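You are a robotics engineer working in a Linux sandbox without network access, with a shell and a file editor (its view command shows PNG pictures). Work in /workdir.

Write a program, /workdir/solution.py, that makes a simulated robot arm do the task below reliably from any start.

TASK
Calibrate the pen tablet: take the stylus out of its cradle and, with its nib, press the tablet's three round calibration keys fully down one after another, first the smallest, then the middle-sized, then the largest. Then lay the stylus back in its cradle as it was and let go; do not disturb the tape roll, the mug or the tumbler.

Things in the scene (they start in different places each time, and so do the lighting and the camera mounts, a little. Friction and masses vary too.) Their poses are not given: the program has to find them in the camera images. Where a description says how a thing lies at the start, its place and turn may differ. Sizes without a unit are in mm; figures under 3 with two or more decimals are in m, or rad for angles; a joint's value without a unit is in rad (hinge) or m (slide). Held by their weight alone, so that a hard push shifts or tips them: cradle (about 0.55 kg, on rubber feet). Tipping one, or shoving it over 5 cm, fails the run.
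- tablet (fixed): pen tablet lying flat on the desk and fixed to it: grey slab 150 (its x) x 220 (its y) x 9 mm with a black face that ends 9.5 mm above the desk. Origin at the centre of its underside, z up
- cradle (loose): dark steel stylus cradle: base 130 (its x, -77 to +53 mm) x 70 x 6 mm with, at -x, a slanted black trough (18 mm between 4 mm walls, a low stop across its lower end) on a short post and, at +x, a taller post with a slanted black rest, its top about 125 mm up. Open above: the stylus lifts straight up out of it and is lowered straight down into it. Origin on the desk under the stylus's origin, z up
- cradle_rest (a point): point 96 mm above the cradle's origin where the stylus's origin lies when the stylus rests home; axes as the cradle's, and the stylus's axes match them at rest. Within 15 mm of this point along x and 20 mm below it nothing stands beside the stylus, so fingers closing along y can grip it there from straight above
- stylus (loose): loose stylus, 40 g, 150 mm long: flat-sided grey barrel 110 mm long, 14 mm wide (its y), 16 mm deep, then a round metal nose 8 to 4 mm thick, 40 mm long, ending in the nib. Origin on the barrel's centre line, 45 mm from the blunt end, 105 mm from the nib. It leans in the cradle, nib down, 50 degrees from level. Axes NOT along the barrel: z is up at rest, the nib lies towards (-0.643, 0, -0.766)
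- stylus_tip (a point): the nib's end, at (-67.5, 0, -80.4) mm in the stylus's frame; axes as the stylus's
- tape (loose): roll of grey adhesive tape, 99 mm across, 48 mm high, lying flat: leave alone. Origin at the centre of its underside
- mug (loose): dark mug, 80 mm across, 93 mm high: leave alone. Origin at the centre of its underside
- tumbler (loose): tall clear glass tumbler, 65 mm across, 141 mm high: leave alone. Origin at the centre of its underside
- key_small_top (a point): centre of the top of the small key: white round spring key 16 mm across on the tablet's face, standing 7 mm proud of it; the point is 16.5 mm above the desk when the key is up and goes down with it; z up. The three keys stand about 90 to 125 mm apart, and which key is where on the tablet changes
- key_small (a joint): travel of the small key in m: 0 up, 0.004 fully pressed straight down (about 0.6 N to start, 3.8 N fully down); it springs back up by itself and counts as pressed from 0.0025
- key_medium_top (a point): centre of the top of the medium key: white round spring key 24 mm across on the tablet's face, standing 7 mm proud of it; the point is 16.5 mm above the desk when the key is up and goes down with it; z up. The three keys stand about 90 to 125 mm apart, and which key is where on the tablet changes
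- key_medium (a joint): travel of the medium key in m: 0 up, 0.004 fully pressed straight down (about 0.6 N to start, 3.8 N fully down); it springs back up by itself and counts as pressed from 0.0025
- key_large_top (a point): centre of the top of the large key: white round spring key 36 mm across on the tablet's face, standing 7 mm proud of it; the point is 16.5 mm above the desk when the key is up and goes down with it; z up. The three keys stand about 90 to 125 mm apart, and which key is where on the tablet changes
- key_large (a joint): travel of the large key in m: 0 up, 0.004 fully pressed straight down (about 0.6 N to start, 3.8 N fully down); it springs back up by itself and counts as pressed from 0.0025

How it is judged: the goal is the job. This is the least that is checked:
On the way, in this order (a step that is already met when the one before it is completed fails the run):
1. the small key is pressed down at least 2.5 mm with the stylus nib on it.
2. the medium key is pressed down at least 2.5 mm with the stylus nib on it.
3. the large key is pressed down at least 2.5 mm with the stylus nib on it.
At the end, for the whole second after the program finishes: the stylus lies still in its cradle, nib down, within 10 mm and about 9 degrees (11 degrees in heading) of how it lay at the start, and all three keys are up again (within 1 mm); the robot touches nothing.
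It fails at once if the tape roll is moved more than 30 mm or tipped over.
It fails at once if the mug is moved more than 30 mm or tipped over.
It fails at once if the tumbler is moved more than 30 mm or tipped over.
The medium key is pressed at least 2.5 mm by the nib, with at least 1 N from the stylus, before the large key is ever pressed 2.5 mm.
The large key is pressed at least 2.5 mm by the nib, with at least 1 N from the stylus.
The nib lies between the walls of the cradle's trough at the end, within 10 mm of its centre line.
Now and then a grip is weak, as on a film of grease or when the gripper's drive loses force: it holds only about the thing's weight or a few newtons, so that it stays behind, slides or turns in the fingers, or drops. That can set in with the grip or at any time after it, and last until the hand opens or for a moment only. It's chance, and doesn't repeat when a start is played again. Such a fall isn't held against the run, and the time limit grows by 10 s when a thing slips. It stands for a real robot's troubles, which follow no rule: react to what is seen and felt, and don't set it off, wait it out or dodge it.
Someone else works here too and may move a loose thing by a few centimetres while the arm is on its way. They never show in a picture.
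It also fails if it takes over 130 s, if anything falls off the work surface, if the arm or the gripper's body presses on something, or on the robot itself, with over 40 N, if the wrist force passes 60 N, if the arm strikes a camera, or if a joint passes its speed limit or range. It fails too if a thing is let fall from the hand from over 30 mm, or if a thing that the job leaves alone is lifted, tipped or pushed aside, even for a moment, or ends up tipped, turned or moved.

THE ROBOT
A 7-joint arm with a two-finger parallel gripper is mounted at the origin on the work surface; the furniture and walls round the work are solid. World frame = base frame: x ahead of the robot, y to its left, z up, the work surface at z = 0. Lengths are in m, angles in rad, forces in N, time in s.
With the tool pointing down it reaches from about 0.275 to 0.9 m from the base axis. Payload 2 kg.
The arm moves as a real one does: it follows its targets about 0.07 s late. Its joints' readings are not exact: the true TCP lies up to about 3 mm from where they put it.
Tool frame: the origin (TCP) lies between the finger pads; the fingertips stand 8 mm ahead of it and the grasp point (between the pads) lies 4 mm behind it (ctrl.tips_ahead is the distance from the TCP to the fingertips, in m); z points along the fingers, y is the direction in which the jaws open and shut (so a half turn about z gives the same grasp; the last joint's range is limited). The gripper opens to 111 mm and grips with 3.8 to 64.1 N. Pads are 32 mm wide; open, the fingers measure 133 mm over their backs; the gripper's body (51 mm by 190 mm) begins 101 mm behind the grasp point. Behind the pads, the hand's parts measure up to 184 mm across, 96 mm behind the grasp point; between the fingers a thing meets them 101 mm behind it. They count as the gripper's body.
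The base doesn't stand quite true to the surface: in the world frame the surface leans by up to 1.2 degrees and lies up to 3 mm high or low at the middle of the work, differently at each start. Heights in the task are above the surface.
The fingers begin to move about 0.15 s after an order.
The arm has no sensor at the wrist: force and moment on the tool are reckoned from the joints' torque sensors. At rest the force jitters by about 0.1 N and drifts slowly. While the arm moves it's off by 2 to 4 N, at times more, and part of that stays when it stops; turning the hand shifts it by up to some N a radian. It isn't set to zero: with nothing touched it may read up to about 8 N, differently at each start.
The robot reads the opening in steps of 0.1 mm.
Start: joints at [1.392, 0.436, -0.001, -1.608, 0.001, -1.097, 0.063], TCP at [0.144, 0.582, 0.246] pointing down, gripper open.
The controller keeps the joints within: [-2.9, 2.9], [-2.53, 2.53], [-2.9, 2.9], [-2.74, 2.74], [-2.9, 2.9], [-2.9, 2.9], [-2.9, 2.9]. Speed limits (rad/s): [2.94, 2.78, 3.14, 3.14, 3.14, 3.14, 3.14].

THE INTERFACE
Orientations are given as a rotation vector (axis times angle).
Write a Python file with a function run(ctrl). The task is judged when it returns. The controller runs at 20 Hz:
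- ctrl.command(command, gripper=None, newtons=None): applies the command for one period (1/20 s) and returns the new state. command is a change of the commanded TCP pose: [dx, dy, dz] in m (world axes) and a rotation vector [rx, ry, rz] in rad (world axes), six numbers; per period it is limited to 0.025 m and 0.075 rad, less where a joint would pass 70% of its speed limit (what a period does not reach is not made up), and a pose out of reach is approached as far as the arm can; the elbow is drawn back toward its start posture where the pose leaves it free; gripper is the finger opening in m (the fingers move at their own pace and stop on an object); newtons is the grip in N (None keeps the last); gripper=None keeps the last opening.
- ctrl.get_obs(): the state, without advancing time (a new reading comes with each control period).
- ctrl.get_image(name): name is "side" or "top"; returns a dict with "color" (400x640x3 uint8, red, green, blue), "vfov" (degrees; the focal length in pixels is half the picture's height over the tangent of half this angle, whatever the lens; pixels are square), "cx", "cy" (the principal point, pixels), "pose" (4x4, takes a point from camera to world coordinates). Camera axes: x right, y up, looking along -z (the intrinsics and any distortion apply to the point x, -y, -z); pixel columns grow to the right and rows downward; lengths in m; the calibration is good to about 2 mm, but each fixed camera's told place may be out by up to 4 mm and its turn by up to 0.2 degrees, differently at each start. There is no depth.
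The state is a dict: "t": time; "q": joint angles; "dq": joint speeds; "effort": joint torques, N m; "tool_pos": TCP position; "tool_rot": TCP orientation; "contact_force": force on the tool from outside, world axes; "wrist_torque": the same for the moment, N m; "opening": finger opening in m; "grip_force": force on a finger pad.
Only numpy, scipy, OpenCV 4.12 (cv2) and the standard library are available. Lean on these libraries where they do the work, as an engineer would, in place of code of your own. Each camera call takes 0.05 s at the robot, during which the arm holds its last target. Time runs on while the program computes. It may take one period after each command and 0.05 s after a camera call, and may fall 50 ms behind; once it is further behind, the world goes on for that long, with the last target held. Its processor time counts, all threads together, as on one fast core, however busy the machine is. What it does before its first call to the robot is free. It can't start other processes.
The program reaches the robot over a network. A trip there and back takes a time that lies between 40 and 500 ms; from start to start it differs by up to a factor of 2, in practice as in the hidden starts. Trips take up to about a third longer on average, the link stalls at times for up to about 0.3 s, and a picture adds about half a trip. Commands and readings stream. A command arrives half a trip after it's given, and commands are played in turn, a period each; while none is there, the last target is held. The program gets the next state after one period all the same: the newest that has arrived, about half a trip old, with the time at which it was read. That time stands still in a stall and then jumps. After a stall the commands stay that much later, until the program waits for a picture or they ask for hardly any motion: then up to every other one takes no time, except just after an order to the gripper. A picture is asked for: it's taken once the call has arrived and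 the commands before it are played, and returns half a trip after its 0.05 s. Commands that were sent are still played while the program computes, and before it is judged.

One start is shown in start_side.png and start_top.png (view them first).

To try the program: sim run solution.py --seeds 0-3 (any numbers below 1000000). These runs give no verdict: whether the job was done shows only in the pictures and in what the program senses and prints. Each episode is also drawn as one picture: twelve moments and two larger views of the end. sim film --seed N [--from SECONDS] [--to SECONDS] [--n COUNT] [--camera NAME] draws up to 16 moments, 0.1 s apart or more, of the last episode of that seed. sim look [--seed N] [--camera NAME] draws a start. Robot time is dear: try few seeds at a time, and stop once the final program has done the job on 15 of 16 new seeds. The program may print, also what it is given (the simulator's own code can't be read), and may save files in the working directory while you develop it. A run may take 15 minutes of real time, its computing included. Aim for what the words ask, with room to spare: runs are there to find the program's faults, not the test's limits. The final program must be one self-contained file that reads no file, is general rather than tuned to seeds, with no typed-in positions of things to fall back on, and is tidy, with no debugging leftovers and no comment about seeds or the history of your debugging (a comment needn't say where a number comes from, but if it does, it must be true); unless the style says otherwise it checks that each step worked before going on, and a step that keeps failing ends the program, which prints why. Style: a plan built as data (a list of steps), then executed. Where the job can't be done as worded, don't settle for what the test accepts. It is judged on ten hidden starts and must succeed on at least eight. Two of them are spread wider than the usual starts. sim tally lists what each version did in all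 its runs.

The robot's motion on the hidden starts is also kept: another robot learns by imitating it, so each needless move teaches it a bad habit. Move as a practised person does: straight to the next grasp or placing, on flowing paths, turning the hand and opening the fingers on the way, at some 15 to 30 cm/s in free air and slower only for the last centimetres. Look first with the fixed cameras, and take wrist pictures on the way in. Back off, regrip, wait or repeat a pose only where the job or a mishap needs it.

View /workdir/start_side.png

View /workdir/start_top.png

```bash
cd /workdir; ls -la; sim --help; sim run --help; sim look --help; sim film --help; nproc; python3 -c "import cv2,scipy,matplotlib"
```

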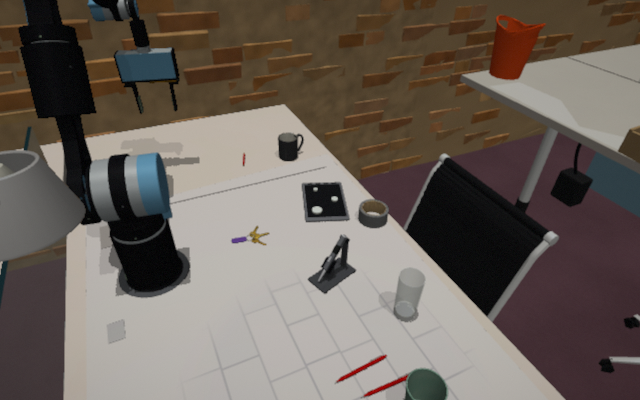

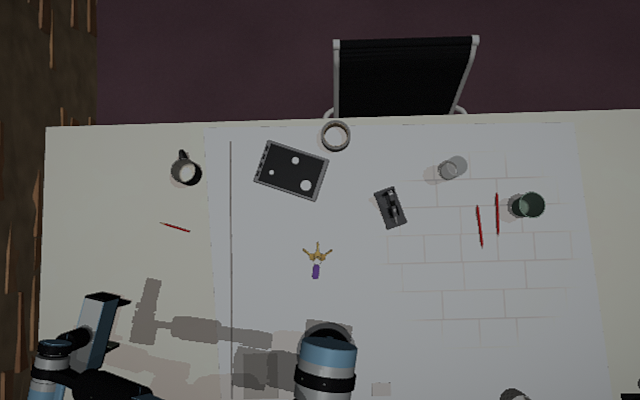

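```text
total 576
drwxr-xr-x  3 agent agent   4096 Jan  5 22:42 .
drwxr-xr-x 23 root  root    4096 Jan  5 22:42 ..
drwxr-xr-x  2 agent agent   4096 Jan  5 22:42 pics
-rw-r--r--  1 agent agent 318911 Jan  1  1970 start_side.png
-rw-r--r--  1 agent agent 254762 Jan  1  1970 start_top.png
usage: sim [-h] {run,look,film,tally} ...

positional arguments:
  {run,look,film,tally}

options:
  -h, --help            show this help message and exit
usage: sim run [-h] [--seeds SEEDS] [--film] program

positional arguments:
  program

options:
  -h, --help     show this help message and exit
  --seeds SEEDS
  --film
usage: sim look [-h] [--seed SEED] [--camera CAMERA]

options:
  -h, --help       show this help message and exit
  --seed SEED
  --camera CAMERA
usage: sim film [-h] [--seed SEED] [--from START] [--to STOP] [--n N]
                [--camera CAMERA]

options:
  -h, --help       show this help message and exit
  --seed SEED
  --from START
  --to STOP
  --n N
  --camera CAMERA
4
Traceback (most recent call last):
  File "<string>", line 1, in <module>
    import cv2,scipy,matplotlib
ModuleNotFoundError: No module named 'matplotlib'
```

```bash
cd /workdir; ls pics; sim tally; for s in 0 1 2; do sim look --seed $s; done; ls -la pics; python3 -c "import cv2,scipy,numpy,sys;print(sys.version,scipy.__version__,numpy.__version__)"
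```

```text
no runs yet
picture: /workdir/pics/look_1.png
picture: /workdir/pics/look_2.png
picture: /workdir/pics/look_3.png
total 944
drwxr-xr-x 2 agent agent   4096 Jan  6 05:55 .
drwxr-xr-x 3 agent agent   4096 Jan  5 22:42 ..
-rw-r--r-- 1 agent agent 318155 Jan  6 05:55 look_1.png
-rw-r--r-- 1 agent agent 317847 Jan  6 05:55 look_2.png
-rw-r--r-- 1 agent agent 318649 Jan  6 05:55 look_3.png
3.13.15 (main, Aug  5 2026, 12:25:43) [GCC 15.3.0] 1.16.1 2.3.5
```

View /workdir/pics/look_2.png

```bash
cd /workdir; mkdir -p data; cat > grab.py <<'E'
import numpy as np, pickle, time, os
def run(ctrl):
    o=ctrl.get_obs()
    d={'obs':o}
    for n in ('top','side'):
        d[n]=ctrl.get_image(n); print(ctrl.get_obs()['t'])
    for n in ('top','side'):
        d[n+'2']=ctrl.get_image(n)
    k=len([f for f in os.listdir('/workdir/data') if f.startswith('s_')])
    name='/workdir/data/s_%d.pkl'%(abs(d['top']['pose'][0,3])*1e7)
    pickle.dump(d,open(name,'wb'))
    print(name,o,ctrl.tips_ahead,[a for a in dir(ctrl) if a[0]!='_'])
    for n in ('top','side'): print({k:v for k,v in d[n].items() if k!='color'})
E
sim run grab.py --seeds 0-1; ls data pics; sim tally
```

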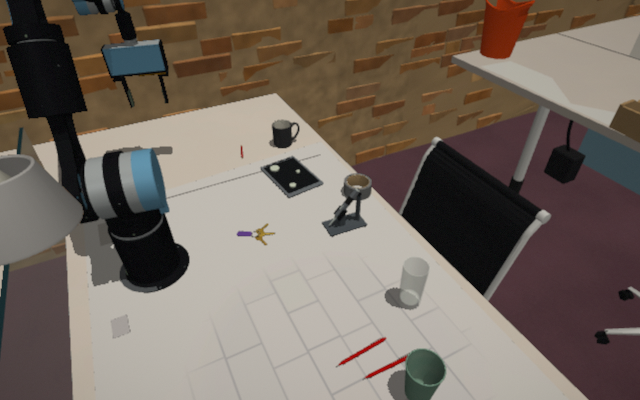

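```text
seed 0: ran (3.36 s)
  peaks (forces smoothed over 0.04 s; joint_speed as a share of its limit): {'wrist_N': 0.02, 'joint_speed': 0.0}
  printed:
    0.3667
    0.8833
    /workdir/data/s_3238437.pkl {'t': 0.0, 'q': array([ 1.39239756e+00,  4.36299096e-01, -1.12493981e-03, -1.60899642e+00,
            7.25158141e-04, -1.09711061e+00,  6.30051233e-02]), 'dq': array([-9.80847061e-04, -3.64098392e-04, -6.60837222e-04,  1.03592167e-05,
            4.61668746e-04,  1.59584781e-03,  1.66050729e-04]), 'effort': array([  1.00746807, -48.15011742,  -1.65334932,  14.0390762 ,
            -0.30130129,  -0.96742658,  -0.17100298]), 'tool_pos': array([0.14406245, 0.58201471, 0.24616416]), 'tool_rot': array([ 2.47374303e+00,  1.93587170e+00, -1.13134863e-03]), 'contact_force': array([ 2.18695564,  2.96394476, -4.88554604]), 'wrist_torque': array([ 0.38493408, -0.57442591, -0.17756415]), 'grip_force': 0.0, 'opening': 0.11114199999999999} 0.008 ['MotionError', 'command', 'get_image', 'get_obs', 'tips_ahead']
    {'vfov': 40.96558805492253, 'cx': 321.049268634076, 'cy': 186.7861242137656, 'pose': array([[ 0.00406519,  0.99200461, -0.12613616,  0.32384371],
           [-0.99994869,  0.00286214, -0.00971751, -0.00955217],
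           [-0.00927879,  0.12616919,  0.99196534,  1.7543181 ],
           [ 0.        ,  0.        ,  0.        ,  1.        ]])}
    {'vfov': 52.011746503078335, 'cx': 315.0752973511707, 'cy': 199.93723077791955, 'pose': array([[ 0.8836397 ,  0.29663703, -0.36219795,  0.04481307],
           [-0.46756324,  0.51986593, -0.71492939, -0.95699092],
           [-0.02378016,  0.80109044,  0.59807075,  0.87197759],
           [ 0.        ,  0.        ,  0.        ,  1.        ]])}
seed 1: ran (2.94 s)
  peaks (forces smoothed over 0.04 s; joint_speed as a share of its limit): {'wrist_N': 0.03, 'joint_speed': 0.0}
  printed:
    0.2917
    0.7
    /workdir/data/s_3544694.pkl {'t': 0.0, 'q': array([ 1.39241816e+00,  4.36970360e-01, -1.12755735e-03, -1.60823069e+00,
            7.40365668e-04, -1.09712314e+00,  6.29984187e-02]), 'dq': array([-0.00086939, -0.0001823 ,  0.00120049,  0.00098108,  0.00028726,
            0.00086465,  0.00082079]), 'effort': array([  0.0760124 , -39.33826078,  -1.44873415,  17.15103403,
            -0.90034353,   0.71554194,  -0.16483637]), 'tool_pos': array([0.14411276, 0.58237974, 0.24604924]), 'tool_rot': array([ 2.47377509e+00,  1.93593341e+00, -1.04750011e-03]), 'contact_force': array([ 0.09896967, -3.70927886, -1.28364625]), 'wrist_torque': array([-0.18292086,  0.04624019, -0.16632596]), 'grip_force': 0.0, 'opening': 0.11114199999999999} 0.008 ['MotionError', 'command', 'get_image', 'get_obs', 'tips_ahead']
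    {'vfov': 40.96558805492253, 'cx': 321.049268634076, 'cy': 186.7861242137656, 'pose': array([[-1.92130563e-02,  9.95698919e-01, -9.06339929e-02,
             3.54469419e-01],
           [-9.99802341e-01, -1.86701721e-02,  6.83395441e-03,
             4.47372778e-04],
           [ 5.11240877e-03,  9.07473794e-02,  9.95860822e-01,
             1.75152979e+00],
           [ 0.00000000e+00,  0.00000000e+00,  0.00000000e+00,
             1.00000000e+00]])}
    {'vfov': 52.011746503078335, 'cx': 315.0752973511707, 'cy': 199.93723077791955, 'pose': array([[ 0.89107165,  0.30472464, -0.3363543 ,  0.07706508],
           [-0.45330642,  0.56085477, -0.692788  , -0.9410331 ],
           [-0.02246366,  0.76979531,  0.63789542,  0.91105491],
           [ 0.        ,  0.        ,  0.        ,  1.        ]])}
2 run
data:
s_3238437.pkl
s_3544694.pkl

pics:
look_1.png
look_2.png
look_3.png
version 1, grab.py: 2 runs, on seeds 0-1; peak wrist force 0 N, highest fall 0 mm, largest shift of a thing to be left alone 0 mm
The program as it stands hasn't run.
```

```bash
cd /workdir; mv data/s_3238437.pkl data/seed0.pkl; mv data/s_3544694.pkl data/seed1.pkl
cat > grab.py <<'E'
import numpy as np, pickle
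def run(ctrl):
    d={'obs':ctrl.get_obs()}
    for n in ('top','side'):
        d[n]=ctrl.get_image(n)
    name='/workdir/data/s_%d.pkl'%(abs(d['top']['pose'][0,3])*1e7)
    pickle.dump(d,open(name,'wb'))
    print(name,ctrl.get_obs()['t'])
E
sim run grab.py --seeds 2-11 > g.txt; cat g.txt | grep -v peaks| grep -v printed; i=2; for f in $(grep -o '/workdir/data/s_[0-9]*.pkl' g.txt); do mv $f data/seed$i.pkl; i=$((i+1)); done
cat > m.py <<'E'
import pickle,cv2,numpy as np
D=[pickle.load(open(f'data/seed{i}.pkl','rb')) for i in range(12)]
for n,(x0,x1,y0,y1) in (('top',(170,490,80,280)),('side',(190,470,130,330))):
    t=[cv2.resize(d[n]['color'][y0:y1,x0:x1,::-1],None,fx=1.8,fy=1.8,interpolation=cv2.INTER_CUBIC) for d in D]
    cv2.imwrite(f'pics/m_{n}.png',np.vstack([np.hstack(t[i:i+3]) for i in range(0,12,3)]))
d=D[0];print((d['top']['color'].astype(float)-d['top2']['color']).std(),(d['side']['color'].astype(float)-d['side2']['color']).std())
E
python3 m.py
```

View /workdir/pics/m_top.png

View /workdir/pics/m_side.png

```text
seed 2: ran (2.54 s)
    /workdir/data/s_3037573.pkl 1.05
seed 3: ran (2.33 s)
    /workdir/data/s_2903926.pkl 0.875
seed 4: ran (2.18 s)
    /workdir/data/s_3478014.pkl 0.7583
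seed 5: ran (2.21 s)
    /workdir/data/s_3017180.pkl 0.775
seed 6: ran (2.73 s)
    /workdir/data/s_3350578.pkl 1.2083
seed 7: ran (2.43 s)
    /workdir/data/s_3109611.pkl 0.9583
seed 8: ran (2.4 s)
    /workdir/data/s_3122635.pkl 0.9333
seed 9: ran (2.27 s)
    /workdir/data/s_3212257.pkl 0.825
seed 10: ran (2.57 s)
    /workdir/data/s_3377245.pkl 1.075
seed 11: ran (2.35 s)
    /workdir/data/s_2894975.pkl 0.8917
10 run
0.9004517293067161 1.3169184037561419
```

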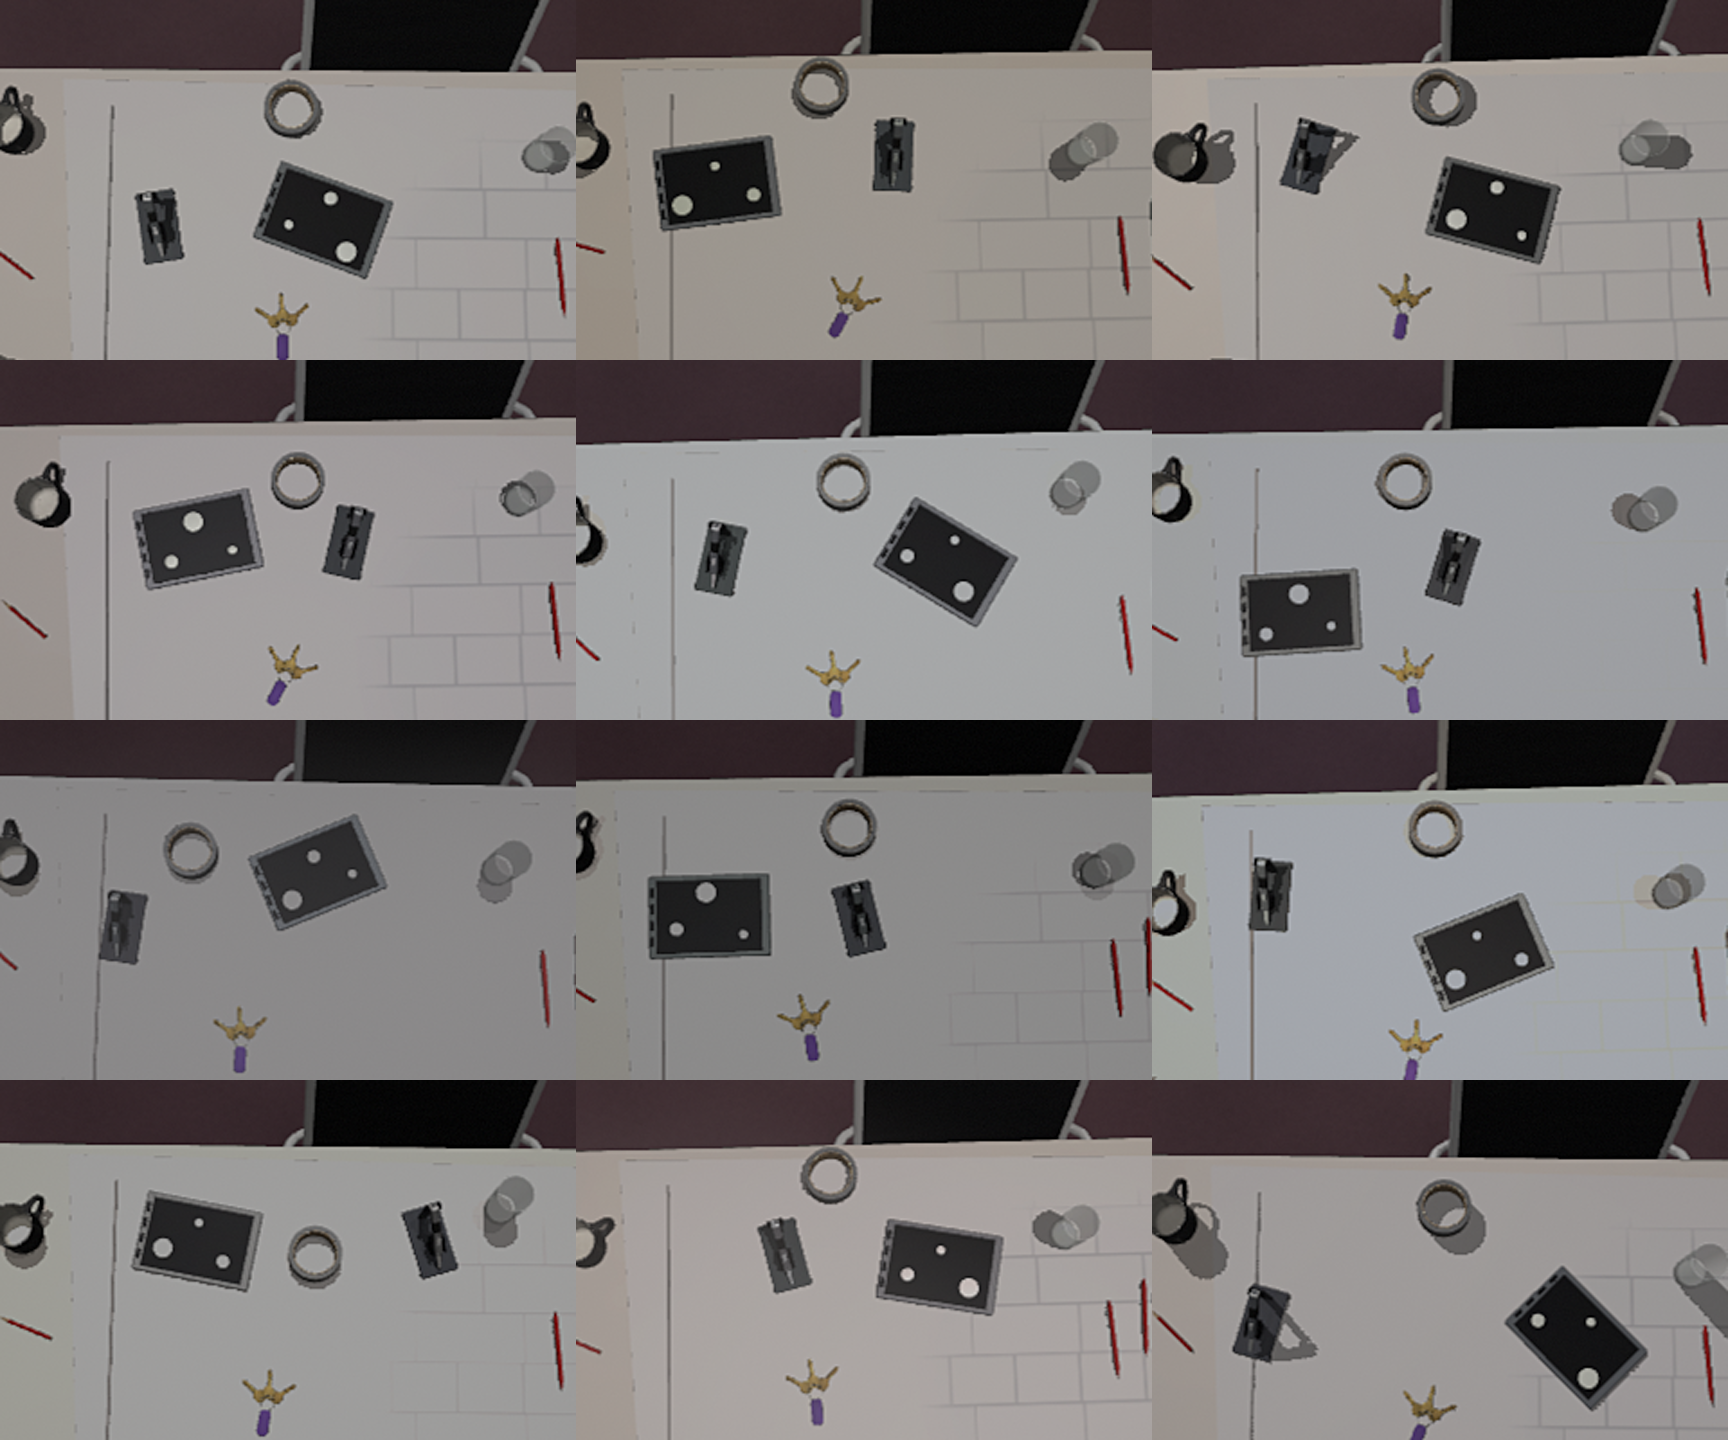

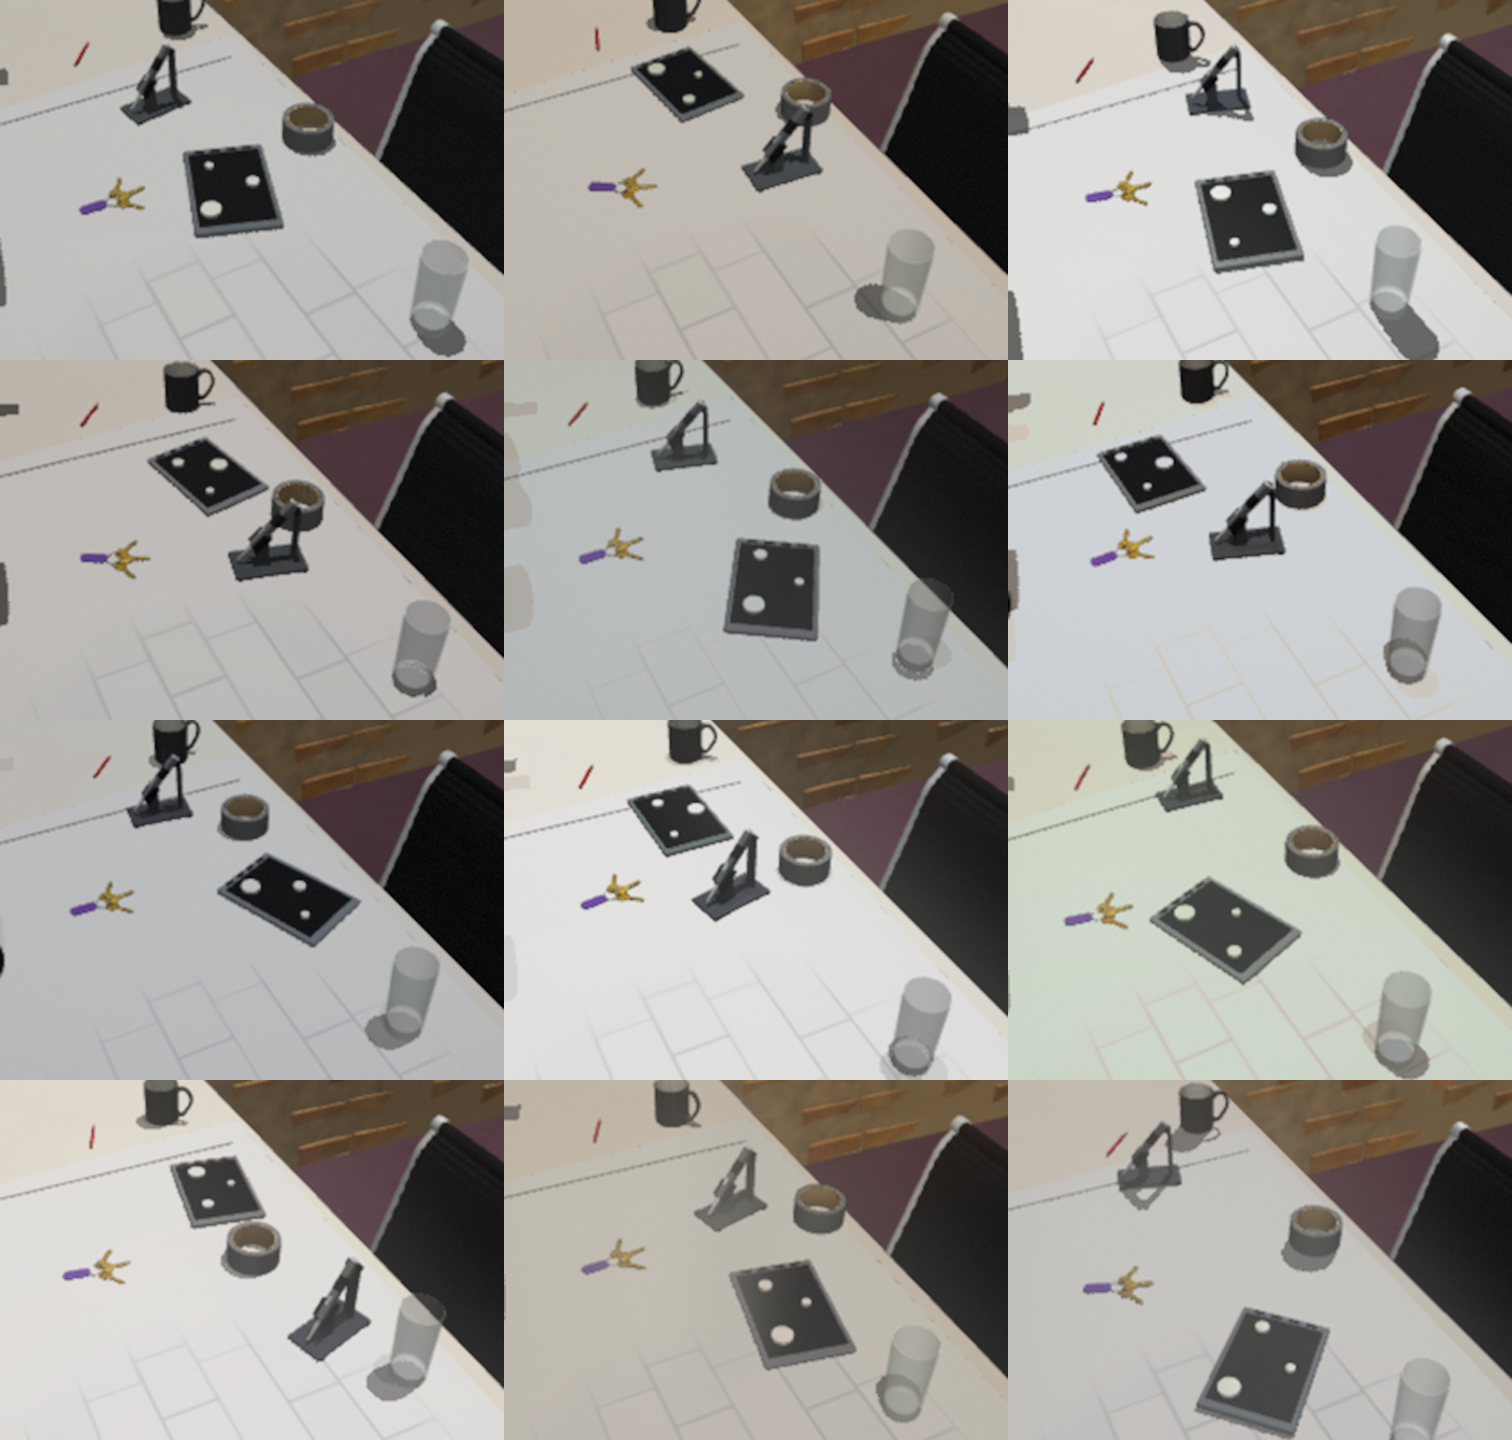

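```bash
cd /workdir; cat > m2.py <<'E'
import pickle,cv2,numpy as np
D=[pickle.load(open(f'data/seed{i}.pkl','rb')) for i in range(12)]
T={1:(893,155),3:(349,542),7:(859,917),9:(430,1240),2:(1308,155),11:(1262,1322)}
S={1:(783,150),3:(268,540),7:(732,877),9:(330,1310),2:(1218,85),11:(1150,1160)}
rows=[]
for n,P,(x0,y0,w,h) in (('top',T,(170,80,576,360)),('side',S,(190,130,504,360))):
    r=[]
    for i,(u,v) in P.items():
        x=int(x0+(u%w)/1.8);y=int(y0+(v%h)/1.8)
        c=D[i][n]['color'][y-32:y+32,x-28:x+28,::-1]
        c=(255*(c/255.)**.6).astype(np.uint8)
        r.append(cv2.resize(c,None,fx=9,fy=9,interpolation=cv2.INTER_CUBIC))
    cv2.imwrite(f'pics/z_{n}.png',np.vstack([np.hstack(r[:3]),np.hstack(r[3:])]))
E
python3 m2.py
```

View /workdir/pics/z_top.png

View /workdir/pics/z_side.png

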